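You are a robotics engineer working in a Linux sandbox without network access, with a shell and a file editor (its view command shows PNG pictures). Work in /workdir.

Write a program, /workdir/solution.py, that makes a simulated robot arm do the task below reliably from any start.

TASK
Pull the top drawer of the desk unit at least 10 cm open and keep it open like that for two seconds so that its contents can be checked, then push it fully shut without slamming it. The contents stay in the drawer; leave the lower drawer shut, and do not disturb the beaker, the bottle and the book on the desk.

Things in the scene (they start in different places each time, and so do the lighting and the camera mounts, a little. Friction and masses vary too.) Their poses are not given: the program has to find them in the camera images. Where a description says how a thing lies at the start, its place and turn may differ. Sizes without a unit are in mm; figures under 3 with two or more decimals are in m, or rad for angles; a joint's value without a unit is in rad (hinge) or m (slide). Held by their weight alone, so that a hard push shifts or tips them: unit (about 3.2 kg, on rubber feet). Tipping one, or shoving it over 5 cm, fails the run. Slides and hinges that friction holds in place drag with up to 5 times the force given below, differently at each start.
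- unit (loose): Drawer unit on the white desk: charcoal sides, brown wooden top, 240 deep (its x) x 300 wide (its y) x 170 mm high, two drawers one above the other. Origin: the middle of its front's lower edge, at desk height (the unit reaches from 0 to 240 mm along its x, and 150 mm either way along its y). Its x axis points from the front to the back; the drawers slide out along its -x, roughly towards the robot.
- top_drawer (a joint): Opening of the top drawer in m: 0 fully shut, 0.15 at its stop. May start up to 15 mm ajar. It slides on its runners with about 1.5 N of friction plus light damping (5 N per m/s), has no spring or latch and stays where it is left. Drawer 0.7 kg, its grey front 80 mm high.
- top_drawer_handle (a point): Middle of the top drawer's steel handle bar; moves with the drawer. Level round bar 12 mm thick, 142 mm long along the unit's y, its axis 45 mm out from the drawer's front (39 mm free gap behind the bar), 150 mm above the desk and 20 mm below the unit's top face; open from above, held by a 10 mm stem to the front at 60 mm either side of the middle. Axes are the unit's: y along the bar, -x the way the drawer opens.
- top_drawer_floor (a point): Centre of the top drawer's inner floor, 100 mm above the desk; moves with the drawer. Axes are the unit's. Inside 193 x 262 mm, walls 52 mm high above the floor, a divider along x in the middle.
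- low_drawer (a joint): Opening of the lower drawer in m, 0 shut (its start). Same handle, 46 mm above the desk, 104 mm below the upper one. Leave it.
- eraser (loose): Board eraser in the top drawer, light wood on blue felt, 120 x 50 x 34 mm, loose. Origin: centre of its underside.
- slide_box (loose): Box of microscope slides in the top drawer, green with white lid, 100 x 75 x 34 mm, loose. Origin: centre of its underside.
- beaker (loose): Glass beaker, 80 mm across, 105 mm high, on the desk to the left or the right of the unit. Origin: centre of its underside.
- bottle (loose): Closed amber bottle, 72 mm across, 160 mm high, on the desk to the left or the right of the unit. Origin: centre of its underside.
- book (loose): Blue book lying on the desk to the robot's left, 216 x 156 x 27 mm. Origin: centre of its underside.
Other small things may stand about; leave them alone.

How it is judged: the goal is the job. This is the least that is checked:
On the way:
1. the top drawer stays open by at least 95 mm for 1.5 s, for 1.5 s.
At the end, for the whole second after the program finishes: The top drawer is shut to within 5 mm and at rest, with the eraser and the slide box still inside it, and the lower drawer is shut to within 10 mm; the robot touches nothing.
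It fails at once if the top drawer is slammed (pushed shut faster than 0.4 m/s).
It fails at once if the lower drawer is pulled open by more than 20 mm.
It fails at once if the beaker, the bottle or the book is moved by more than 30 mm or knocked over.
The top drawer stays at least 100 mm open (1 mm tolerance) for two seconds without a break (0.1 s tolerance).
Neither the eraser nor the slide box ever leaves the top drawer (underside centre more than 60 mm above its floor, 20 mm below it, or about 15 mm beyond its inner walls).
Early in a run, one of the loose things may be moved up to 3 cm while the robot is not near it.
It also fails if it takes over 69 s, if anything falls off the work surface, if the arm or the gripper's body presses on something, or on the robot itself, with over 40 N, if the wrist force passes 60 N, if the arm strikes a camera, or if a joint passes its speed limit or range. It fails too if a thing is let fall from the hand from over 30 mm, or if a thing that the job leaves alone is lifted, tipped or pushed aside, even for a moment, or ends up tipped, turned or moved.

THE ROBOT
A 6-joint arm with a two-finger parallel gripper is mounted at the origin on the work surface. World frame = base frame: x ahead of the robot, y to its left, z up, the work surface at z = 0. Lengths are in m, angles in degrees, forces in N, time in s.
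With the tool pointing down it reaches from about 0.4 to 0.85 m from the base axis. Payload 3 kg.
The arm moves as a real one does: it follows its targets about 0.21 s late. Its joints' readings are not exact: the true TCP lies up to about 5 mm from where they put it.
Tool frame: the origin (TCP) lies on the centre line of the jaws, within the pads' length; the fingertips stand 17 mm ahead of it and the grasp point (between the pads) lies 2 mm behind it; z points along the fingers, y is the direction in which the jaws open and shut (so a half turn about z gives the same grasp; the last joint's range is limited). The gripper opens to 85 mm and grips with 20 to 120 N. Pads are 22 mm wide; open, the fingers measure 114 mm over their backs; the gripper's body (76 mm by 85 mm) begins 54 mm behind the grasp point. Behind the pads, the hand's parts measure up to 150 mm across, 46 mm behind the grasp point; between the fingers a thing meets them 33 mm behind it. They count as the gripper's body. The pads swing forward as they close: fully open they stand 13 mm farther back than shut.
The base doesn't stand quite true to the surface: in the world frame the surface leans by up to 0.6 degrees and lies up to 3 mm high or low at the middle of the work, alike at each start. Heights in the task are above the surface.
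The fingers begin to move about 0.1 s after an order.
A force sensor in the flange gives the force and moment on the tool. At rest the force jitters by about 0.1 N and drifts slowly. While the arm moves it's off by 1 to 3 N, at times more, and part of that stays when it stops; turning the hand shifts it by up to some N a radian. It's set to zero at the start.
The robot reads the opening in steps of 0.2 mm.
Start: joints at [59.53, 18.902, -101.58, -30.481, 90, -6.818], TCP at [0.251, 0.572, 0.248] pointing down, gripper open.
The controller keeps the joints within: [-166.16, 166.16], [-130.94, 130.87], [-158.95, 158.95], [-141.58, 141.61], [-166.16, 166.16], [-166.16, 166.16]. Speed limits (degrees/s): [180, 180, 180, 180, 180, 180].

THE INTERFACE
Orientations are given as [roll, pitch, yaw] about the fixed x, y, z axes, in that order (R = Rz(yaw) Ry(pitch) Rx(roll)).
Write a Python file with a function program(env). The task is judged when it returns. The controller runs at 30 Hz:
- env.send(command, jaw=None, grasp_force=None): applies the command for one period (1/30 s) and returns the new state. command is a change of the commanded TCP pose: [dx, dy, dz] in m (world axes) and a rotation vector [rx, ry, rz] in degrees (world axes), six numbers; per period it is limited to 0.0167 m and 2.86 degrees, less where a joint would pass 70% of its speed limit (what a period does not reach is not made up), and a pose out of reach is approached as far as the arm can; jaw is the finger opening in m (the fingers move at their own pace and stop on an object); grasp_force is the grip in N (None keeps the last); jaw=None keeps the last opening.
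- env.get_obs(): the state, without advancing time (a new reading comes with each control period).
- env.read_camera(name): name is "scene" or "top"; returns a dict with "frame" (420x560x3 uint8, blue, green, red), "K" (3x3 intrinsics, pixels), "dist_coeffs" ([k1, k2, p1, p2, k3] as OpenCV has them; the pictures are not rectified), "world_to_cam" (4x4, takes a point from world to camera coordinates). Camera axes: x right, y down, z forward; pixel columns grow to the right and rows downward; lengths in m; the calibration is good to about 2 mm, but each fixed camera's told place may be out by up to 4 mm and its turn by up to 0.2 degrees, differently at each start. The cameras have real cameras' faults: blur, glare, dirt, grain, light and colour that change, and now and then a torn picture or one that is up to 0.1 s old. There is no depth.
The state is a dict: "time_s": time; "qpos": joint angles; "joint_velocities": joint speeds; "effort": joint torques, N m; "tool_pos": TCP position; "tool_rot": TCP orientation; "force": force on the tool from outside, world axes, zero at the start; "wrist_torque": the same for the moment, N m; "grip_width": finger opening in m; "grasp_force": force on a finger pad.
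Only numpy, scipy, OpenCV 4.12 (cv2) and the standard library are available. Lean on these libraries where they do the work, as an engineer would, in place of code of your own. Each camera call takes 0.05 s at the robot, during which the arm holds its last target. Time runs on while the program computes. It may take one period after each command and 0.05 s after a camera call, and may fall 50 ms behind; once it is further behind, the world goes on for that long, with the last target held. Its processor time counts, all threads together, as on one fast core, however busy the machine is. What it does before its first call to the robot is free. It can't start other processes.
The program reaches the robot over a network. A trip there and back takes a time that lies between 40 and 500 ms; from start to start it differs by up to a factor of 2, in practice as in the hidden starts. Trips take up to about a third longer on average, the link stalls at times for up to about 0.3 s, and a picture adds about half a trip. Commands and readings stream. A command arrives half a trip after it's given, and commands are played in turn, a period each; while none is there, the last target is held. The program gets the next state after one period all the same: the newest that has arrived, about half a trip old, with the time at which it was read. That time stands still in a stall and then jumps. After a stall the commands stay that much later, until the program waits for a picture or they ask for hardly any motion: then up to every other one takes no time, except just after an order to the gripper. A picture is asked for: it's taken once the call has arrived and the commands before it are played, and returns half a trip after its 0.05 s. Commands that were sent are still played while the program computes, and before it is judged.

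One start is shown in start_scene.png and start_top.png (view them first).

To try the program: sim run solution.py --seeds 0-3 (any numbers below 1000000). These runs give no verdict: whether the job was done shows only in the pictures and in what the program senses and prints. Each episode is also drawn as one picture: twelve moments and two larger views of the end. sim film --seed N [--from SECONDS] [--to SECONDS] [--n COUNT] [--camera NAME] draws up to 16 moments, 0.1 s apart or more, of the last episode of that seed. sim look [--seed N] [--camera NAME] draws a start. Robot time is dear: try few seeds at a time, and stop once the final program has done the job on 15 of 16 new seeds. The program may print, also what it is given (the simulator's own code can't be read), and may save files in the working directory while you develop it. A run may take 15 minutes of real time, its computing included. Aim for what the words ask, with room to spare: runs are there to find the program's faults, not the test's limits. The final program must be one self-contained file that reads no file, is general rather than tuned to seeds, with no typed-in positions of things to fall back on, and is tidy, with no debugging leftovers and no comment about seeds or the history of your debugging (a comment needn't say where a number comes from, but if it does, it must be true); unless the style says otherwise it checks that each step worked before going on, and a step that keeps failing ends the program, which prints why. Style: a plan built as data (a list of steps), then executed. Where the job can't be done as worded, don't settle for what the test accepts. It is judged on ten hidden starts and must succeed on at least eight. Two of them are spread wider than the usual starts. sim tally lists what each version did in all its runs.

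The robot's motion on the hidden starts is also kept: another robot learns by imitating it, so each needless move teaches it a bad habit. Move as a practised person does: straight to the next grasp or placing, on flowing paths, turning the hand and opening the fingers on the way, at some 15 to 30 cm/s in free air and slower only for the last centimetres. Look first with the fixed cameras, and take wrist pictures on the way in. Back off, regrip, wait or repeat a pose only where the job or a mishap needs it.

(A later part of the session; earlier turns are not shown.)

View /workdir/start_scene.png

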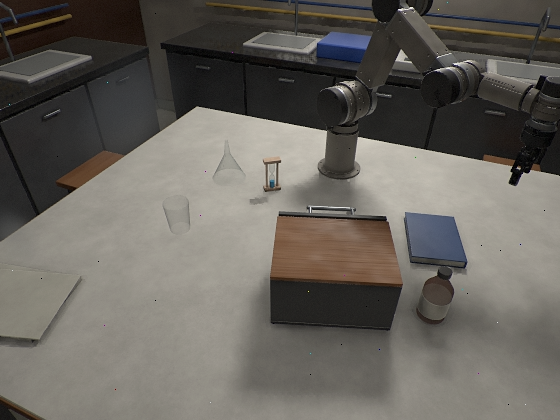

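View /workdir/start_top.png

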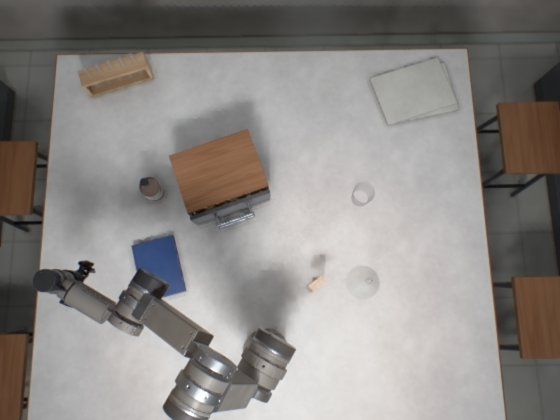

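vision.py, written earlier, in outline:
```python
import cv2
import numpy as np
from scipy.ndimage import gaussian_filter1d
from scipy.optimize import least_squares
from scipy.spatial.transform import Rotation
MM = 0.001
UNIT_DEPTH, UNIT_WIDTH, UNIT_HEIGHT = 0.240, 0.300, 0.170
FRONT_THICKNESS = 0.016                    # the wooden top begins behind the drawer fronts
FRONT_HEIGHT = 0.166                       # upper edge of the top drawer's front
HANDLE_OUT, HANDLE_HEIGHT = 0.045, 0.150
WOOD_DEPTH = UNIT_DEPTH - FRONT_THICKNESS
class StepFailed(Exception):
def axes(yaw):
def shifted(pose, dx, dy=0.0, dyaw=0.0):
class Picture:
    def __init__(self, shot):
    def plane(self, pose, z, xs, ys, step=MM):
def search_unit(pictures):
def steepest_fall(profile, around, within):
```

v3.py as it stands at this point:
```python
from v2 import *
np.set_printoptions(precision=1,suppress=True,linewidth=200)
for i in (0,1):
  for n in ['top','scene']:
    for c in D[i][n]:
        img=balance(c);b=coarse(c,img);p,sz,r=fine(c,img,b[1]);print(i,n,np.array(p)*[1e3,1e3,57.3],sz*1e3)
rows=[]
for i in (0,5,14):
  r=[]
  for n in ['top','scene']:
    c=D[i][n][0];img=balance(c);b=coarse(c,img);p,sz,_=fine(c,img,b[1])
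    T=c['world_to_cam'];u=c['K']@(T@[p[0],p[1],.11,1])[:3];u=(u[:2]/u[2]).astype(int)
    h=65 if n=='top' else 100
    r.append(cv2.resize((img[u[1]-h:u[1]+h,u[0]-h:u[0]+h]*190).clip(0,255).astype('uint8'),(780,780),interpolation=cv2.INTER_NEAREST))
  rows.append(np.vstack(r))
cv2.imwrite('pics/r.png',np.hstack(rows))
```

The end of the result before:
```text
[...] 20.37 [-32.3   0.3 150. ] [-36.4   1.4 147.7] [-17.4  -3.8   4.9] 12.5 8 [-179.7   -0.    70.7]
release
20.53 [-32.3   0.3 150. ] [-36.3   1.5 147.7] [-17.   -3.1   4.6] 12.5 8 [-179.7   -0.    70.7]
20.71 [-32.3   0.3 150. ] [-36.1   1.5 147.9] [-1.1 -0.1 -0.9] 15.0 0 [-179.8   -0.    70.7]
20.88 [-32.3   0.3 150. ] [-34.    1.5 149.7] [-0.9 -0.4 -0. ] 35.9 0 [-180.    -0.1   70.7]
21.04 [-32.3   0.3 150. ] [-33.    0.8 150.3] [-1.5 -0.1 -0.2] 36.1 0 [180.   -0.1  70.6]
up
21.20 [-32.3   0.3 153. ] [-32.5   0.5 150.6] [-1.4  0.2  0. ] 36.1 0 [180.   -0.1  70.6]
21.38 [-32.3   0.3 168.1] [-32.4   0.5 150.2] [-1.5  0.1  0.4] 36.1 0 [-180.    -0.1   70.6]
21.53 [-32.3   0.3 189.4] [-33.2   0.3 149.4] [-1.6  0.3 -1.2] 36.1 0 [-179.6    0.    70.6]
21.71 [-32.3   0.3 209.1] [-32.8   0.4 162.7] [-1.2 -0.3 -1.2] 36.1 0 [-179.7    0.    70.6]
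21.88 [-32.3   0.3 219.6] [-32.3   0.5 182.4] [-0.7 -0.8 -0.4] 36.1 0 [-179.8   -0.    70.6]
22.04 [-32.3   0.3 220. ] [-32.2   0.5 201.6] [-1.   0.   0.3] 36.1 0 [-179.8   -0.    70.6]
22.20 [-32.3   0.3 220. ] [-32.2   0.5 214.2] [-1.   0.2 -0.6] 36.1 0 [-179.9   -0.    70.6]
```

```bash
cd /workdir; cat > k1.py <<'E'
from vision import *
import pickle,glob
np.set_printoptions(precision=4,suppress=True,linewidth=200)
Q=[];P=[]
for f in glob.glob('data/e_*.pkl'):
    for s,c in pickle.load(open(f,'rb'))['log']:Q.append(s['qpos']);P.append(s['tool_pos'])
Q=np.radians(Q);P=np.array(P)
r=P[:,0]*np.cos(Q[:,0])+P[:,1]*np.sin(Q[:,0]);l=-P[:,0]*np.sin(Q[:,0])+P[:,1]*np.cos(Q[:,0])
print('lat',l.mean(),l.std())
def fk(p,q):
    a=q[:,1];b=a-q[:,2];c=b+q[:,3]
    return p[0]*np.sin(a)+p[1]*np.sin(b)+p[2]*np.sin(c)+p[3]*np.cos(c), p[4]+p[0]*np.cos(a)+p[1]*np.cos(b)+p[2]*np.cos(c)-p[3]*np.sin(c)
s=least_squares(lambda p:np.r_[fk(p,Q)[0]-r,fk(p,Q)[1]-P[:,2]],[.4,.3,.2,.3,.2]);print(s.x,s.fun.std())
for rr in (.6,.5,.45,.4,.35,.3,.27,.25):
    def g(x):
        q=np.array([[0,x[0],x[1],np.pi/2-x[0]+x[1]]]);return np.ravel(fk(s.x,q))-[rr,.15]
    x=least_squares(g,[.2,-2]).x;print(rr,np.degrees([x[0],x[1],np.pi/2-x[0]+x[1]]))
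D=[pickle.load(open(f,'rb')) for f in sorted(glob.glob('data/d_*.pkl'))]
for d in D[:8]:
    o=[]
    for n in('top','scene'):
        c=dict(d[n][0]);c['frame']=cv2.imread(f'start_{n}.png');o.append(search_unit([Picture(c)]))
    print(*o)
E
python3 k1.py
```

```text
lat 0.07454607901360294 0.00042878660324348735
[0.3619 0.3148 0.232  0.2099 0.2755] 1.1466097565949544e-06
0.6 [  26.7386 -112.5981  -49.3367]
0.5 [  15.5314 -131.5552  -57.0866]
0.45 [   9.5812 -140.3509  -59.9321]
0.4 [   2.9183 -148.7212  -61.6395]
0.35 [  -5.3242 -156.5481  -61.2239]
0.3 [ -17.3794 -163.3746  -55.9952]
0.27 [ -28.6568 -166.4449  -47.7881]
0.25 [ -38.9799 -167.7028  -38.7229]
[0.5195 0.1216 0.3491] [0.5421 0.1298 0.3491]
[0.5216 0.1394 0.3491] [0.5523 0.125  0.3491]
[0.5307 0.1262 0.2793] [0.5636 0.1273 0.2793]
[0.5058 0.1412 0.4189] [0.5393 0.1373 0.3491]
[0.5093 0.1264 0.3491] [0.54   0.112  0.3491]
[0.4908 0.1537 0.3491] [0.5653 0.1127 0.3491]
[0.5195 0.1216 0.3491] [0.5421 0.1298 0.3491]
[0.492  0.1526 0.4189] [0.5526 0.1076 0.2793]
```

```bash
cd /workdir; cat > solution.py <<'E'
"""Open the desk unit's top drawer, keep it open for two seconds, and push it gently shut.

The unit is found by its wooden top in both fixed cameras; the drawer's opening is read from the
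scene camera. The hand takes the bar from above and holds it lightly, so that the bar can slide
between the pads and the arm's path errors do not load the unit, which is easily shifted.
"""
from collections import Counter
from dataclasses import dataclass
from typing import Callable, Optional

import cv2
import numpy as np
from scipy.interpolate import BPoly
from scipy.ndimage import gaussian_filter1d
from scipy.optimize import least_squares
from scipy.signal import find_peaks
from scipy.spatial.transform import Rotation, Slerp

MM = 0.001
RATE = 30                                  # control periods per second
UP = np.array([0.0, 0.0, 1.0])

# The unit, in its own frame: x runs from the shut drawers' front to the back.
UNIT_DEPTH, UNIT_WIDTH, UNIT_HEIGHT = 0.240, 0.300, 0.170
WOOD_START = 0.016                         # the wooden top begins behind the drawer fronts
WOOD_DEPTH = UNIT_DEPTH - WOOD_START
FRONT_HEIGHT = 0.166                       # upper edge of the top drawer's front
BAR_OUT, BAR_HEIGHT, BAR_THICKNESS = 0.045, 0.150, 0.012
DRAWER_TRAVEL, MOST_AJAR = 0.150, 0.015

# The job.
OPEN_TARGET, OPEN_ENOUGH, SHUT_ENOUGH = 0.118, 0.106, 0.0035
HOLD_TIME = 2.0
TRIES = 3

# The hand.
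JAW_APPROACH, JAW_RELEASE = 0.042, 0.034   # the inner finger passes midway between bar and front
JAW_HOLD = BAR_THICKNESS - 0.3 * MM        # a squeeze of a few newtons
GRIP_FORCE = 20.0
GRASP_OUTSET = 0.003                       # closing draws the drawer out, never against its stop
HOVER = 0.062                              # above the bar; the fingertips clear the unit's top
CRAMPED_RADIUS = 0.38                      # nearer the base than this, the hand leans to spare the elbow
LEAN_PER_M, MOST_LEAN = np.radians(160), np.radians(12)

# Speeds and forces.
TRAVEL_SPEED, DRAWER_SPEED, LOWER_SPEED, CREEP_SPEED = 0.28, 0.15, 0.12, 0.005
BUMP_FORCE, JAM_FORCE, STOP_FORCE = 12.0, 25.0, 3.5


class StepFailed(Exception):
    """A step did not do what it should."""


def require(condition, complaint):
    if not condition:
        raise StepFailed(complaint)


def axes(yaw):
    """The x and y axes, in the world, of a level frame turned by yaw."""
    c, s = np.cos(yaw), np.sin(yaw)
    return np.array([c, s, 0.0]), np.array([-s, c, 0.0])


def shifted(pose, dx, dy=0.0, dyaw=0.0):
    """A pose (x, y, yaw) moved along its own axes."""
    ex, ey = axes(pose[2])
    return pose + dx * ex + dy * ey + [0.0, 0.0, dyaw]


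# ---------------------------------------------------------------- seeing

class Picture:
    """A camera picture, scaled so that the desk is white, that can be mapped onto level planes."""

    def __init__(self, shot):
        self.K = np.asarray(shot["K"], float)
        self.dist = np.asarray(shot["dist_coeffs"], float)
        self.to_cam = np.asarray(shot["world_to_cam"], float)
        self.eye = np.linalg.inv(self.to_cam)[:3, 3]
        self.image = shot["frame"].astype(np.float32)
        desk = self.plane(np.zeros(3), 0.0, (0.3, 1.0), (-0.5, 0.5), 0.02)
        self.image /= np.maximum(np.median(desk, axis=(0, 1)), 1.0)

    def plane(self, pose, z, xs, ys, step=MM):
        """The plane at height z; rows run along the pose's x, columns along its y."""
        ex, ey = axes(pose[2])
        corner = np.array([pose[0], pose[1], z]) + xs[0] * ex + ys[0] * ey
        to_ray = self.to_cam[:3] @ np.column_stack([[*ey * step, 0], [*ex * step, 0], [*corner, 1]])
        size = [round((hi - lo) / step) + 1 for lo, hi in (ys, xs)]
        maps = cv2.initUndistortRectifyMap(self.K, self.dist, np.linalg.inv(to_ray), np.eye(3),
                                           size, cv2.CV_32FC1)
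        return cv2.remap(self.image, *maps, cv2.INTER_LINEAR)


def search_unit(pictures):
    """Rough pose of the unit: where a rectangle of its top's size is browner than its surround."""
    step, span = 0.01, (-0.55, 0.55)
    inner = np.round(np.array([UNIT_WIDTH, WOOD_DEPTH]) / step).astype(int) | 1
    outer = inner + 6
    best_score, best_pose = -np.inf, None
    for yaw in np.radians(np.arange(-60, 61, 4)):
        work_area = np.array([0.7, 0.0, yaw])
        brown = 0.0
        for picture in pictures:
            blue, _, red = cv2.split(picture.plane(work_area, UNIT_HEIGHT, span, span, step))
            brown = brown + np.clip((red - blue) / (red + blue + 0.05), 0.0, 0.2)
        inside, whole = (cv2.boxFilter(brown, -1, size, normalize=False) for size in (inner, outer))
        contrast = inside / inner.prod() - (whole - inside) / (outer.prod() - inner.prod())
        _, score, _, (col, row) = cv2.minMaxLoc(contrast)
        if score > best_score:
            middle = shifted(work_area, span[0] + row * step, span[0] + col * step)
            best_score, best_pose = score, shifted(middle, -WOOD_START - WOOD_DEPTH / 2)
    return best_pose


def steepest_fall(profile, around, within):
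    """Where, to a fraction of a sample, the profile falls most steeply near an index."""
    fall = -gaussian_filter1d(profile, 1.5, order=1)
    peak = around - within + np.argmax(fall[around - within:around + within + 1])
    near = np.arange(peak - 4, peak + 5)
    return np.average(near, weights=np.clip(fall[near] - 0.4 * fall[peak], 1e-9, None))


def fit_unit(picture, pose):
    """The unit's pose, refined on the four edges of its wooden top."""
    to_middle = WOOD_START + WOOD_DEPTH / 2
    middle = shifted(pose, to_middle)
    half = np.array([WOOD_DEPTH, UNIT_WIDTH]) / 2
    centre = 190
    span = (-centre * MM, centre * MM)
    from_behind = bool((picture.eye - middle) @ axes(middle[2])[0] > 0)
    for within in (25, 12):
        blue, _, red = cv2.split(picture.plane(middle, UNIT_HEIGHT, span, span))
        found = []
        for side in range(4):                                  # back, left, front, right
            outward = np.rot90(red - blue, -side)
            for offset in np.linspace(-0.8, 0.8, 8) * half[1 - side % 2]:
                col = centre + round(offset / MM)
                profile = outward[:, col - 12:col + 13].mean(axis=1)
                row = steepest_fall(profile, centre + round(half[side % 2] / MM), within)
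                found.append((side, offset, (row - centre) * MM))
        sides, offsets, distances = map(np.array, zip(*found))
        fit = least_squares(lambda q: q[sides] - q[4] * offsets - distances, [*half, *half, 0.0],
                            loss="soft_l1", f_scale=0.5 * MM)
        back, left, front, right, turn = fit.x
        # The slab's rim shows on the side facing the camera; only the far edge is a true outline.
        dx = half[0] - front if from_behind else back - half[0]
        middle = shifted(middle, dx, (left - right) / 2, turn)
    size_error = np.abs([back + front, left + right] - 2 * half).max()
    agree = (np.abs(fit.fun) < 3.5 * MM).reshape(4, -1)
    require(size_error < 0.02 and agree.mean() > 0.7 and agree[2 if from_behind else 0].mean() > 0.6,
            "the unit's wooden top is not clear in the picture")
    return shifted(middle, -to_middle)


def measure_opening(picture, pose, least, most):
    """The top drawer's opening, seen from behind: where the desk gives way to the drawer's front."""
    margin = 12
    xs = np.array([-most - margin * MM, -least + margin * MM])
    front = picture.plane(pose, FRONT_HEIGHT, xs, (-0.14, 0.14)).mean(axis=2)
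    strips = [front[:, col:col + 20].mean(axis=1) for col in (0, 20, 40, 220, 240, 260)]
    fall = np.median(-gaussian_filter1d(strips, 1.5, axis=1, order=1), axis=0)
    # The front has an inner edge too; the outer one has the bar's dark near side in its place ahead.
    bar = picture.plane(pose, BAR_HEIGHT, xs - BAR_OUT + BAR_THICKNESS / 3, (-0.05, 0.05)).mean(axis=2)
    dark_line = np.median(gaussian_filter1d(bar, 4.0, axis=0, order=2), axis=1)
    edges = margin + find_peaks(fall[margin:-margin], height=0.015)[0]
    require(len(edges), "the drawer's front is not to be seen")
    edge = edges[np.argmax(fall[edges] + 8 * dark_line[edges])]
    rows = np.array([steepest_fall(strip, edge, 4) for strip in strips])
    require(np.sum(np.abs(rows - np.median(rows)) < 2) >= 4, "the drawer's front is not clear")
    return -(xs[0] + np.median(rows) * MM)


# ---------------------------------------------------------------- moving

class Arm:
    """Streams smooth motions, keeping the commanded pose and the newest state."""

    def __init__(self, env):
        self.env = env
        self.state = env.get_obs()
        self.target = np.array(self.state["tool_pos"], float)
        self.rotation = Rotation.from_euler("xyz", self.state["tool_rot"], degrees=True)
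        self.jaw = None
        self.forces = [self.state["force"]]

    @property
    def position(self):
        return np.asarray(self.state["tool_pos"])

    @property
    def time(self):
        return self.state["time_s"]

    def force(self, periods=2):
        return np.median(self.forces[-periods:], axis=0)

    def send(self, target, rotation=None):
        rotation = self.rotation if rotation is None else rotation
        turn = (rotation * self.rotation.inv()).as_rotvec(degrees=True)
        self.state = self.env.send([*(target - self.target), *turn], jaw=self.jaw, grasp_force=GRIP_FORCE)
        self.target, self.rotation = target, rotation
        self.forces.append(self.state["force"])

    def glide(self, points, speed, rotation=None, ramp=0.5, limit=JAM_FORCE):
        """Follow the Bezier curve with these further control points, easing in and out."""
        curve = BPoly(np.array([self.target, *points])[:, None], [0, 1])(np.linspace(0, 1, 200))
        arc = np.r_[0, np.cumsum(np.linalg.norm(np.diff(curve, axis=0), axis=1))]
        pace = np.convolve(np.ones(int(arc[-1] / speed * RATE) + 1), np.hanning(round(ramp * RATE) + 2)[1:-1])
        turning = Slerp([0, 1], Rotation.concatenate([self.rotation, self.rotation if rotation is None else rotation]))
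        before = self.force(5)
        for share in np.minimum(np.cumsum(pace) / pace.sum(), 1.0):
            self.send(np.array([np.interp(share * arc[-1], arc, c) for c in curve.T]), turning(share))
            require(np.linalg.norm(self.force() - before) < limit, "the hand met resistance")

    def wait_for(self, condition, timeout=2.0):
        """Hold the target until the condition is met; False if it is not met in time."""
        deadline = self.time + timeout
        while not condition():
            if self.time > deadline:
                return False
            self.send(self.target)
        return True

    def wait_until(self, time):
        self.wait_for(lambda: self.time >= time, np.inf)

    def arrive(self, within=0.008):
        require(self.wait_for(lambda: np.linalg.norm(self.position - self.target) < within),
                "the hand did not reach its target")


# ---------------------------------------------------------------- the steps

class Job:
    """What is known of the unit, and the steps that act on it. A step raises if its check fails."""

    def __init__(self, env):
        self.env = env
        self.arm = Arm(env)
        self.seen = None           # the unit's pose as the scene camera has it
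        self.correction = None     # from that pose to the mean of both cameras'
        self.opening = None        # the drawer's opening when last measured
        self.inspected = False

    @property
    def unit(self):
        return self.seen + self.correction

    @property
    def inward(self):
        return axes(self.unit[2])[0]

    def grasp_point(self):
        return np.array([*self.unit[:2], BAR_HEIGHT]) - (BAR_OUT + self.opening + GRASP_OUTSET) * self.inward

    def hand_rotation(self, point):
        """Fingers down and jaws across the bar; near the base, leaning about the bar."""
        lean = np.clip((CRAMPED_RADIUS - np.hypot(*point[:2])) * LEAN_PER_M, 0.0, MOST_LEAN)
        upright = Rotation.from_euler("xyz", [np.pi, 0.0, self.unit[2] + np.pi / 2])
        return Rotation.from_rotvec(lean * axes(self.unit[2])[1]) * upright

    def look(self, least=-0.01, most=DRAWER_TRAVEL + 0.01):
        """Update the unit's pose and the opening from the scene camera, past a faulty picture or two."""
        for attempt in range(TRIES):
            picture = Picture(self.env.read_camera("scene"))
            try:
                seen = fit_unit(picture, self.seen if attempt == 0 else search_unit([picture]))
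                self.opening, self.seen = measure_opening(picture, seen, least, most), seen
                return
            except StepFailed:
                if attempt == TRIES - 1:
                    raise

    def find_unit(self):
        top, scene = (Picture(self.env.read_camera(name)) for name in ("top", "scene"))
        rough = search_unit([top, scene])
        from_top, self.seen = fit_unit(top, rough), fit_unit(scene, rough)
        self.correction = (from_top - self.seen) / 2
        require(np.hypot(*self.correction[:2]) < 0.0125, "the two cameras disagree about the unit")
        self.opening = measure_opening(scene, self.seen, -0.006, MOST_AJAR + 0.008)

    def reach_over_handle(self):
        arm, hover = self.arm, self.grasp_point() + HOVER * UP
        arm.jaw = JAW_APPROACH
        crest = np.array([*hover[:2], max(arm.target[2], hover[2])])
        arm.glide([crest, hover], TRAVEL_SPEED, self.hand_rotation(hover), ramp=0.7)

    def confirm_handle(self):
        """The unit may have been moved while the arm was on its way."""
        self.look(self.opening - 0.02, self.opening + 0.02)
        off = np.hypot(*(self.grasp_point() - self.arm.target)[:2])
        require(off < 0.005, f"the handle lies {off / MM:.0f} mm from where it was seen")

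    def lower_onto_handle(self):
        arm, point = self.arm, self.grasp_point()
        before = arm.force(5)
        arm.glide([point + HOVER / 2 * UP, point], LOWER_SPEED, self.hand_rotation(point), limit=BUMP_FORCE)
        arm.arrive()
        require(np.linalg.norm(arm.force() - before) < BUMP_FORCE, "a finger landed on something")

    def grip_handle(self):
        arm = self.arm
        arm.jaw = JAW_HOLD
        require(arm.wait_for(lambda: arm.state["grip_width"] < BAR_THICKNESS + MM), "the fingers did not close")
        require(arm.wait_for(lambda: arm.state["grasp_force"] > 1.0, 0.5), "the bar is not between the fingers")

    def pull_open(self):
        if self.inspected:
            return
        end = self.arm.target - (OPEN_TARGET - self.opening - GRASP_OUTSET) * self.inward
        self.arm.glide([end], DRAWER_SPEED, self.hand_rotation(end))
        self.arm.arrive()

    def hold_open(self):
        if self.inspected:
            return
        since = self.arm.time
        self.arm.wait_until(since + 0.5)
        self.look()
        require(self.opening > OPEN_ENOUGH, f"the drawer is only {self.opening / MM:.0f} mm open")
        self.arm.wait_until(since + HOLD_TIME)
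        self.inspected = True

    def push_shut(self):
        """Push to just short of where the camera puts the stop, then creep until it is felt."""
        arm, inward = self.arm, self.inward
        shut = arm.position @ inward + self.opening
        nearly = arm.target + max(shut - 0.0025 - arm.target @ inward, 0.0) * inward
        arm.glide([nearly], DRAWER_SPEED, self.hand_rotation(nearly), ramp=0.6)
        sliding = arm.force(12) @ inward
        while arm.target @ inward < shut + 0.011:
            arm.send(arm.target + CREEP_SPEED / RATE * inward)
            if sliding - arm.force() @ inward > STOP_FORCE and arm.position @ inward > shut - 0.005:
                return
        self.look()
        require(self.opening < SHUT_ENOUGH, f"the drawer is still {self.opening / MM:.0f} mm open")

    def let_go(self):
        arm = self.arm
        arm.jaw = JAW_RELEASE
        require(arm.wait_for(lambda: arm.state["grip_width"] > BAR_THICKNESS + 0.004), "the fingers did not open")
        arm.glide([np.array([*arm.target[:2], BAR_HEIGHT + HOVER])], DRAWER_SPEED)

    def confirm_shut(self):
        self.look()
        require(self.opening < SHUT_ENOUGH, f"the drawer is still {self.opening / MM:.0f} mm open")
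        self.arm.arrive()

    def start_over(self):
        """Leave the handle and see where it is now."""
        self.let_go()
        self.look()


# ---------------------------------------------------------------- the plan

@dataclass(frozen=True)
class Step:
    name: str
    act: Callable
    recover: Optional[Callable] = None     # what to do first when the step has failed
    resume_at: Optional[str] = None        # where to go on from then; by default the step itself


PLAN = [
    Step("find the unit", Job.find_unit),
    Step("reach over the handle", Job.reach_over_handle),
    Step("confirm the handle", Job.confirm_handle, None, "reach over the handle"),
    Step("lower onto the handle", Job.lower_onto_handle, Job.start_over, "reach over the handle"),
    Step("grip the handle", Job.grip_handle, Job.start_over, "reach over the handle"),
    Step("pull the drawer open", Job.pull_open, Job.start_over, "reach over the handle"),
    Step("hold it open", Job.hold_open, Job.start_over, "reach over the handle"),
    Step("push it shut", Job.push_shut, Job.look),
    Step("let go", Job.let_go),
    Step("confirm it is shut", Job.confirm_shut, None, "reach over the handle"),
]


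def execute(plan, job):
    """Run the steps in turn; raises StepFailed when one keeps failing."""
    names = [step.name for step in plan]
    failures = Counter()
    index = 0
    while index < len(plan):
        step = plan[index]
        try:
            step.act(job)
            index += 1
        except StepFailed as fault:
            failures[step.name] += 1
            print(f"'{step.name}' failed: {fault}")
            require(failures[step.name] < TRIES, f"'{step.name}' failed {TRIES} times")
            if step.recover:
                step.recover(job)
            index = names.index(step.resume_at or step.name)


def program(env):
    job = Job(env)
    try:
        execute(PLAN, job)
        print(f"Done: the drawer was held open and is shut ({job.opening / MM:.1f} mm by the camera).")
    except StepFailed as fault:
        print(f"Stopped: {fault}")
E
cat > t1.py <<'E'
from solution import *
import pickle,glob,time
np.set_printoptions(precision=1,suppress=True,linewidth=200)
S=np.array([1e3,1e3,57.3])
for i,f in enumerate(sorted(glob.glob('data/d_*.pkl'))):
    d=pickle.load(open(f,'rb'));t0=time.process_time()
    P=[Picture(d[n][0]) for n in('top','scene')]
    r=search_unit(P)
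    try:
        a,b=[fit_unit(p,r) for p in P];t1=time.process_time()
        print(i,(r-b)*S,(search_unit(P[1:])-b)*S,a*S,(b-a)*S,np.array([measure_opening(P[1],b,-.006,.023),measure_opening(P[1],b,-.01,.16)])*1e3,'%.2f'%(t1-t0))
    except StepFailed as e:print(i,e)
for f in sorted(glob.glob('data/e_*.pkl')):
    d=pickle.load(open(f,'rb'));o=[]
    for n,s,c in d['pics']:
        if n=='scene':
            p=Picture(c);b=fit_unit(p,d['fs']);o.append(measure_opening(p,b,-.01,.16)*1e3)
    print(np.array(o))
E
python3 t1.py
```

```text
0 [ 7.3 -4.7 -0.6] [ 5.8 -9.2  3.4] [636.9  25.8 -19.3] [-8.1  2.2 -0.1] [3.6 3.6] 0.20
1 [-6.5  7.4 -2. ] [ 2.7 -3.3  2. ] [628.   50.2  18. ] [13.1 -3.5 -0. ] [10.4 10.4] 0.23
2 [-4.6 -7.   0.2] [-1.8  2.6  0.2] [548.7  33.1 -16.3] [1.3 7.8 0.1] [13.2 13.2] 0.17
3 [ 2.2 -9.   0.8] [14.6 -2.1  0.8] [595.5 104.9 -17. ] [-1.4  6.6  0.2] [1.3 1.3] 0.12
4 [-1.5 -3.6  0.4] [-1.5 -3.6  0.4] [628.4  20.   -8.7] [7.1 3.  0.3] [13.1 13.1] 0.13
5 [-4.3 -6.2  0.7] [ 5.6 -5.5  0.7] [506.  -43.5   3.4] [ 3.   6.1 -0.1] [7.7 7.7] 0.14
6 [ 0.2  7.2 -2.9] [ 4.3 -0.1  1.1] [586.9 -68.2  -4.8] [ 6.2  5.3 -0.3] [7.8 7.8] 0.16
7 [-2.3  2.1 -0.8] [ 7.5  0.1 -0.8] [633.9  58.  -11. ] [ 2.5  5.  -0.2] [7.5 7.5] 0.13
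8 [-4.7 -4.5  0.7] [ 5.1 -2.5  0.7] [624.2 -37.9  11.1] [-1.4  4.6  0.2] [14. 14.] 0.13
9 [-4.6  0.7  0.7] [5.1 2.7 0.7] [552.5  57.4  11.4] [ 8.2  3.4 -0.2] [2.4 2.4] 0.13
10 [ 0.2 -3.4 -1.8] [ 2.9  6.2 -1.8] [ 572.6 -147.5  -14.2] [5.4 9.  0. ] [2.9 2.9] 0.15
11 [-8.3 -5.8  1.7] [ 1.6 -7.2  1.7] [609.8   5.9  -9.5] [ 0.1  3.7 -0.2] [14.7 14.7] 0.15
12 [-2.   1.7 -1. ] [ 1.7 -5.2  3. ] [593.  -52.3 -18.9] [ 8.3  2.1 -0.1] [8.7 8.7] 0.14
13 [-1.8  0.2  1.2] [-1.8  0.2  1.2] [542.6  50.1 -13.1] [ 8.8  2.2 -0.1] [13.5 13.5] 0.16
14 [ 2.8 -1.4  1.4] [ 2.8 -1.4  1.4] [563.3  38.3  14.5] [10.7  0.6  0.1] [0.9 0.9] 0.14
15 [-3.1 -3.7  2.5] [ 6.8  3.9 -1.5] [578.2 139.9 -18.1] [10.1  0.8 -0.4] [11.2 11.2] 0.15
[  3.7   4.2   4.4  11.9 123.5  -0. ]
[ 10.4  10.5  10.5  14.1 118.5   2.3]
[ 10.4  10.5  10.5  14.1 123.9   0. ]
[  3.7   4.2   4.4  11.5 129.6  -0.4]
```

```bash
cd /workdir; cat > wrap.py <<'E'

import pickle,time
class Spy:
    def __init__(s,env):s.env=env;s.log=[];s.pics=[]
    def get_obs(s):return s.env.get_obs()
    def send(s,c,**k):
        st=s.env.send(c,**k);s.log.append((st,s.job.arm.target+np.array(c[:3])));return st
    def read_camera(s,n):
        c=s.env.read_camera(n);s.pics.append((n,len(s.log),c));return c
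def program(env):
    spy=Spy(env);job=spy.job=Job(spy);marks=[]
    def wrap(st):
        def act(j):
            a=len(spy.log)
            try:st.act(j)
            finally:marks.append(dict(name=st.name,a=a,b=len(spy.log),seen=j.seen,corr=j.correction,op=j.opening))
        return Step(st.name,act,st.recover,st.resume_at)
    try:execute([wrap(s) for s in PLAN],job);print('Done')
    except StepFailed as e:print('Stopped',e)
    fn='data/r_%d.pkl'%time.time_ns();print(fn)
    pickle.dump(dict(log=spy.log,pics=spy.pics,marks=marks),open(fn,'wb'))
E
cat > rep.py <<'E'
import sys,re,pickle
from solution import *
np.set_printoptions(precision=1,suppress=True,linewidth=220,sign=' ')
txt=open(sys.argv[1]).read()
for blk in re.split(r'(?=seed \d+: )',txt)[1:]:
    seed=blk.split(':')[0];m=re.search(r'data/r_\d+.pkl',blk)
    if not m:print(blk);continue
    d=pickle.load(open(m.group(),'rb'));L=d['log'];M={k['name']:k for k in d['marks']}
    print(blk.split('\n')[0],re.search(r'\{.*\}',blk).group(),[l.strip() for l in blk.split('\n') if 'fail' in l or 'Stop' in l or 'Done' in l])
    if 'confirm it is shut' not in M:continue
    c=M['confirm the handle'];u=c['seen']+c['corr'];ex,ey=axes(u[2]);B=np.array([ex,ey,UP])
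    F=np.array([s['force'] for s,_ in L])@B.T;P=(np.array([s['tool_pos'] for s,_ in L])-[*u[:2],0])@B.T*1e3;T=np.array([s['time_s'] for s,_ in L])
    g=M['lower onto the handle'];f0=np.median(F[g['a']:g['a']+8],0);F-=f0
    p=M['push it shut'];h=M['hold it open'];e=M['confirm it is shut'];pl=M['pull the drawer open']
    stop=P[p['b']-3,0];err=stop+45
    sl=lambda k:slice(k['a'],k['b'])
    print('   unit',u*[1e3,1e3,57.3],'moved',(c['seen']-d['marks'][0]['seen'])[:2]*1e3,'ajar %.1f open %.1f end %.1f'%(c['op']*1e3,h['op']*1e3,e['op']*1e3),'| xerr fused %.1f scene %.1f top %.1f'%(err,err+c['corr']@ex*1e3,err-c['corr']@ex*1e3),'travel-open %.1f'%(stop-P[h['b']-1,0]-h['op']*1e3),'shift',B[:2,:2]@(e['seen']-c['seen'])[:2]*1e3)
    op=h['op']*1e3-(P[:,0]-P[h['b']-1,0]);op[:pl['a']]=0
    v=np.diff(P[::3,0])/np.maximum(np.diff(T[::3]),.05)
    print('   F lower',np.abs(F[sl(g)]).max(0),'pull',np.abs(F[sl(pl)]).max(0),'hold',F[h['b']-1],'push',np.abs(F[p['a']+15:p['b']+8]).max(0),'z %.1f..%.1f'%(P[pl['a']:p['b'],2].min(),P[pl['a']:p['b'],2].max()),'t>100 %.2f'%np.ptp(T[op>100]),'vpush %.0f'%v[p['a']//3:].max(),'q3 %.0f'%min(s['qpos'][2] for s,_ in L),'times',np.array([T[max(k['b']-1,0)] for k in d['marks']]))
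E
cat > go.sh <<'E'
cat solution.py wrap.py > dev.py; sim run dev.py --seeds $1 > out_$1.txt; python3 rep.py out_$1.txt; grep picture: out_$1.txt
E
bash go.sh 2-5
```

```text
seed 2: ran (16.17 s) {'wrist_N': 11.76, 'joint_speed': 0.21} ['Done']
   unit [549.5  37.1 -16.3] moved [ 0.2  0.1] ajar 13.3 open 118.1 end -0.3 | xerr fused 0.6 scene 1.1 top 0.1 travel-open 0.2 shift [ 2.4  2. ]
   F lower [ 1.1  0.8  1.8] pull [ 5.6  7.4  6.7] hold [ 3.5  6.6 -0.8] push [ 12.1   7.8   7. ] z 147.0..150.8 t>100 3.09 vpush 142 q3 -150 times [  0.8   3.5   3.5   5.4   6.1   7.6   9.6  12.6  14.   14.6]
seed 3: ran (15.55 s) {'wrist_N': 10.46, 'joint_speed': 0.27} ['Done']
   unit [507.5 -40.5   3.3] moved [ 0.1  0. ] ajar 7.8 open 122.4 end 0.1 | xerr fused 2.4 scene 0.8 top 4.1 travel-open -2.1 shift [ 4.2 -0.9]
   F lower [ 1.2  1.3  0.8] pull [ 4.  6.  7.] hold [ 2.2  1.  -7.7] push [ 13.1   8.    7.8] z 148.7..150.9 t>100 3.17 vpush 141 q3 -153 times [  0.7   3.7   3.7   5.3   5.9   7.4   9.4  12.2  13.6  14. ]
seed 4: ran (13.2 s) {'wrist_N': 10.48, 'joint_speed': 0.19} ["'hold it open' failed: the unit's wooden top is not clear in the picture", "Stopped the unit's wooden top is not clear in the picture"]
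seed 5: ran (15.58 s) {'wrist_N': 17.76, 'joint_speed': 0.21} ['Done']
   unit [632.3  21.2  -8.5] moved [ 0.3 -0.2] ajar 13.4 open 124.0 end -0.0 | xerr fused 4.8 scene 1.5 top 8.1 travel-open -0.8 shift [ 1.5  1.8]
   F lower [ 1.3  1.4  1. ] pull [  6.9  11.5   9.9] hold [ 4.7  8.   1.1] push [ 17.7   8.6   8. ] z 145.9..151.0 t>100 3.12 vpush 144 q3 -137 times [  0.7   3.6   3.6   5.3   5.9   7.4   9.4  12.3  13.6  14.1]
seed 2 drawn, picture: /workdir/pics/film_24_2.png
seed 3 drawn, picture: /workdir/pics/film_24_3.png
seed 4 drawn, picture: /workdir/pics/film_24_4.png
seed 5 drawn, picture: /workdir/pics/film_24_5.png
```

```bash
cd /workdir; cat > t2.py <<'E'
import sys,re,pickle
from solution import *
np.set_printoptions(precision=1,suppress=True,linewidth=220)
rows=[]
for f in re.findall(r'data/r_\d+.pkl',open('out_2-5.txt').read()):
    d=pickle.load(open(f,'rb'));pose=d['marks'][2]['seen'];r=[]
    for n,i,c in d['pics'][2:5]:
        p=Picture(c);v=p.plane(pose,.17,(-.2,.28),(-.19,.19));r.append(v*170)
        try:print((fit_unit(p,pose)-pose)*[1e3,1e3,57.3],end=' ')
        except StepFailed:print('fail',end=' ')
        print('%.1f'%(1e3*measure_opening(p,pose,-.01,.16)),end=' | ')
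    print(np.median([s['grasp_force'] for s,_ in d['log'][d['marks'][4]['b']+3:d['marks'][4]['b']+7]]))
    rows.append(np.hstack(r))
cv2.imwrite('pics/r.png',np.vstack([np.hstack(rows[:2]),np.hstack(rows[2:])]).clip(0,255).astype('uint8'))
E
python3 t2.py
```

View /workdir/pics/r.png

```text
[-0.  0. -0.] 13.3 | [ 0.9 -0.2 -0. ] 117.2 | [ 2.8  1.2 -0.4] -2.6 | 4.411158766597509
[ 0.  0. -0.] 7.9 | [ 2.1  0.2 -0. ] 120.4 | [ 4.3 -0.7  0.2] -3.9 | 4.394797123968601
[ 0.  0. -0.] 1.8 | fail 121.4 | fail 121.4 | 4.087189799174666
[-0. -0.  0.] 13.4 | [-0.  -0.2 -0.1] 124.0 | [ 1.8  1.6 -0.4] -1.5 | 4.528868459165096
```

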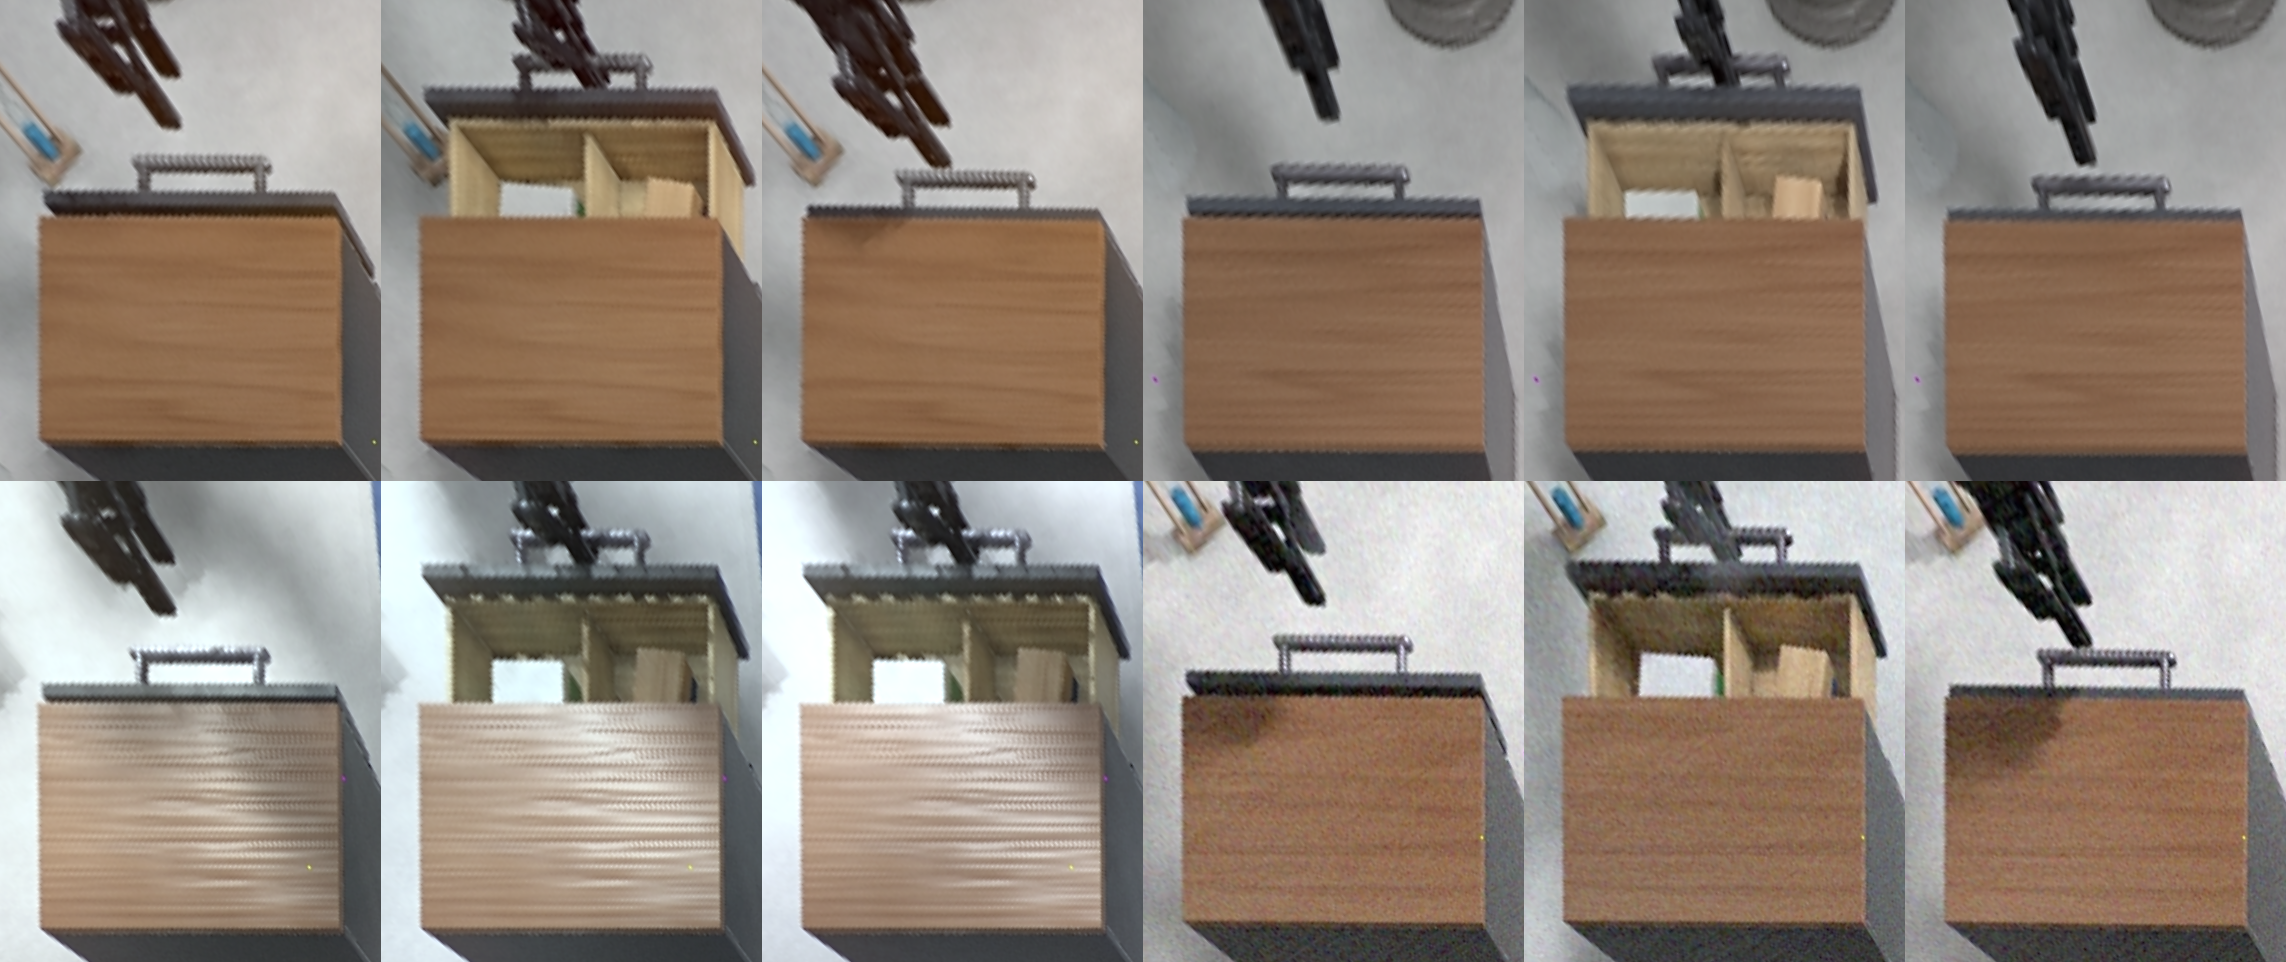

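```bash
cd /workdir; python3 - <<'E'
s=open('solution.py').read()
def rep(a,b):
    global s
    assert s.count(a)==1,a
    s=s.replace(a,b)
rep('''def measure_opening(''','''def follow_unit(picture, reference, pose):
    """The unit's pose, given its pose in a reference picture, by matching its rear half.

    This serves while the drawer is out, when its wooden inside blends into the top's front edge.
    """
    def detail(source, border):
        xs = (UNIT_DEPTH / 2 - border, UNIT_DEPTH + 0.05 + border)
        ys = (-UNIT_WIDTH / 2 - 0.03 - border, UNIT_WIDTH / 2 + 0.03 + border)
        grey = source.plane(pose, UNIT_HEIGHT, xs, ys).mean(axis=2)
        return cv2.GaussianBlur(grey, (0, 0), 2) - cv2.blur(grey, (25, 25))

    reach = 0.03
    match = cv2.matchTemplate(detail(picture, reach), detail(reference, 0.0), cv2.TM_CCOEFF_NORMED)
    _, score, _, (col, row) = cv2.minMaxLoc(match)
    require(score > 0.6, "the unit is not to be recognised")
    return shifted(pose, row * MM - reach, col * MM - reach)


def measure_opening(''')
rep('''        self.opening = None        # the drawer's opening when last measured
''','''        self.reference = None      # the last picture and pose with the drawer in
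        self.opening = None        # the drawer's opening when last measured
        self.drawer_out = False
''')
rep('''                seen = fit_unit(picture, self.seen if attempt == 0 else search_unit([picture]))
''','''                if self.drawer_out:
                    seen = follow_unit(picture, *self.reference)
                else:
                    seen = fit_unit(picture, search_unit([picture]) if attempt else self.seen)
                    self.reference = picture, seen
''')
rep('''        end = self.arm.target - (OPEN''','''        self.drawer_out = True
        end = self.arm.target - (OPEN''')
rep('''            arm.send(arm.target + CREEP_SPEED / RATE * inward)
            if sliding - arm.force() @ inward > STOP_FORCE and arm.position @ inward > shut - 0.005:
                return
        self.look()
        require(self.opening < SHUT_ENOUGH, f"the drawer is still {self.opening / MM:.0f} mm open")
''','''            gap = shut - arm.position @ inward
            if gap < 0.005 and sliding - arm.force() @ inward > STOP_FORCE:
                break
            arm.send(arm.target + np.interp(gap, (0.003, 0.006), CREEP_SPEEDS) / RATE * inward)
        else:
            self.check_shut()
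        self.drawer_out = False

    def check_shut(self):
        self.look()
        require(self.opening < SHUT_ENOUGH, f"the drawer is still {self.opening / MM:.0f} mm open")
''')
rep('''    def confirm_shut(self):
        self.look()
        require(self.opening < SHUT_ENOUGH, f"the drawer is still {self.opening / MM:.0f} mm open")
        self.arm.arrive()

''','')
rep('Job.confirm_shut','Job.check_shut')
rep('shut - 0.0025','shut - 0.003')
rep('TRAVEL_SPEED, DRAWER_SPEED, LOWER_SPEED, CREEP_SPEED = 0.28, 0.15, 0.12, 0.005','TRAVEL_SPEED, DRAWER_SPEED, LOWER_SPEED = 0.28, 0.15, 0.12\nCREEP_SPEEDS = (0.003, 0.007)              # at the stop, and a few millimetres before it')
rep('BAR_THICKNESS - 0.3 * MM ','BAR_THICKNESS - 0.2 * MM ')
open('solution.py','w').write(s)
E
cat > t3.py <<'E'
import sys,re,pickle,glob,time
import solution
from solution import *
np.set_printoptions(precision=1,suppress=True,linewidth=220)
o=cv2.minMaxLoc
def mm(x):
    r=o(x);print('s%.2f'%r[1],end=' ');return r
cv2.minMaxLoc=mm
for f in sorted(glob.glob('data/r_*.pkl')):
    d=pickle.load(open(f,'rb'));pose=d['marks'][2]['seen'];ref=Picture(d['pics'][2][2])
    for n,i,c in d['pics'][3:5]:
        p=Picture(c);t=time.process_time();q=follow_unit(p,ref,pose);print((q-pose)[:2]*1e3,'%.1f'%(1e3*measure_opening(p,q,-.01,.16)),'t%.3f'%(time.process_time()-t),end=' | ')
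    print()
E
python3 t3.py; bash go.sh 4,6,7,8,9,10
```

```text
s0.96 [0. 0.] 121.4 t0.031 | s0.96 [0. 0.] 121.4 t0.022 | 
s0.90 [0. 0.] 120.4 t0.027 | s0.89 [3.  0.2] -0.9 t0.025 | 
s0.88 [0. 0.] 124.0 t0.020 | s0.89 [2.1 0.7] 0.4 t0.021 | 
s0.97 [0. 0.] 117.2 t0.022 | s0.96 [2.2 0.4] -0.6 t0.022 | 
seed 4: ran (17.91 s) {'wrist_N': 12.14, 'joint_speed': 0.19} ['Done']
   unit [595.6 108.5 -17.1] moved [ 0.9  0.3] ajar 1.9 open 121.8 end -0.0 | xerr fused 9.5 scene 11.1 top 7.9 travel-open 5.1 shift [ 6.9  1.4]
   F lower [ 1.3  1.2  1.4] pull [ 8.7  2.9  5.9] hold [ 6.6 -0.5  1.7] push [ 11.3   7.1   5.8] z 146.3..151.0 t>100 3.13 vpush 147 q3 -138 times [  0.7   3.3   3.3   5.2   5.8   7.4   9.4  14.2  16.   16. ]
seed 6: ran (17.42 s) {'wrist_N': 11.45, 'joint_speed': 0.23} ['Done']
   unit [589.6 -65.4  -4.9] moved [-0.3  0.1] ajar 7.4 open 120.4 end -0.0 | xerr fused 6.0 scene 3.2 top 8.9 travel-open 3.6 shift [ 5.  -3.2]
   F lower [ 1.5  1.1  1.4] pull [ 9.   2.3  7.7] hold [ 6.8  0.9  2.9] push [ 11.6   6.    7.2] z 147.5..151.0 t>100 3.03 vpush 143 q3 -145 times [  0.7   3.9   3.9   5.8   6.3   7.8   9.9  14.1  15.5  15.5]
seed 7: ran (15.14 s) {'wrist_N': 18.16, 'joint_speed': 0.2} ['Done']
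   unit [635.1  60.4 -11.1] moved [-0.1 -0.1] ajar 7.4 open 124.5 end -0.1 | xerr fused 5.2 scene 4.4 top 5.9 travel-open -1.1 shift [ 1.   0.4]
   F lower [ 1.7  0.9  1.5] pull [ 6.2  7.9  7. ] hold [ 4.7  6.1 -2.2] push [ 13.1   9.    6. ] z 145.2..151.1 t>100 3.06 vpush 144 q3 -135 times [  0.6   3.4   3.4   4.9   5.5   6.9   9.   11.7  13.2  13.2]
seed 8: ran (15.3 s) {'wrist_N': 30.77, 'joint_speed': 0.27} ["'let go' failed: the hand met resistance", 'Done']
   unit [ 556.5   58.9   11.4] moved [-0.1 -0.1] ajar 2.2 open 117.6 end 0.7 | xerr fused 0.3 scene -4.0 top 4.7 travel-open 0.5 shift [ 2.  -0.1]
   F lower [ 1.2  1.2  1.9] pull [ 4.7  4.1  5.7] hold [ 1.8  0.8 -4.2] push [ 24.9   5.2  20.9] z 147.2..153.0 t>100 2.87 vpush 147 q3 -150 times [  0.7   3.4   3.4   5.2   5.8   7.2   9.2  11.9  12.5  13.4  13.4]
seed 9: ran (14.7 s) {'wrist_N': 18.6, 'joint_speed': 0.26} ['Done']
   unit [623.3 -35.5  11.1] moved [-0.1  0.2] ajar 13.8 open 118.5 end 0.4 | xerr fused 0.6 scene 0.9 top 0.4 travel-open -0.1 shift [ 0.7 -0.2]
   F lower [ 0.7  2.3  2.3] pull [ 6.2  4.6  7.2] hold [ 3.7  2.5 -5.6] push [ 19.7   4.7   6. ] z 146.3..153.4 t>100 2.92 vpush 142 q3 -138 times [  0.5   3.6   3.6   5.1   5.6   6.9   9.   11.8  13.   13. ]
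seed 10: ran (16.33 s) {'wrist_N': 15.22, 'joint_speed': 0.22} ['Done']
   unit [ 575.7 -143.1  -14.1] moved [ 0.5 -0.1] ajar 3.6 open 121.0 end -0.6 | xerr fused 3.7 scene 2.2 top 5.3 travel-open 1.6 shift [ 2.1 -1.3]
   F lower [ 1.2  1.1  1.2] pull [ 7.9  1.9  7. ] hold [ 5.4 -1.1  1.6] push [ 14.6   7.3   5.7] z 146.7..151.0 t>100 2.98 vpush 145 q3 -145 times [  0.5   3.9   3.9   5.5   6.1   7.6   9.6  13.2  14.5  14.5]
seed 4 drawn, picture: /workdir/pics/film_30_4.png
seed 6 drawn, picture: /workdir/pics/film_30_6.png
seed 7 drawn, picture: /workdir/pics/film_30_7.png
seed 8 drawn, picture: /workdir/pics/film_30_8.png
seed 9 drawn, picture: /workdir/pics/film_30_9.png
seed 10 drawn, picture: /workdir/pics/film_30_10.png
```

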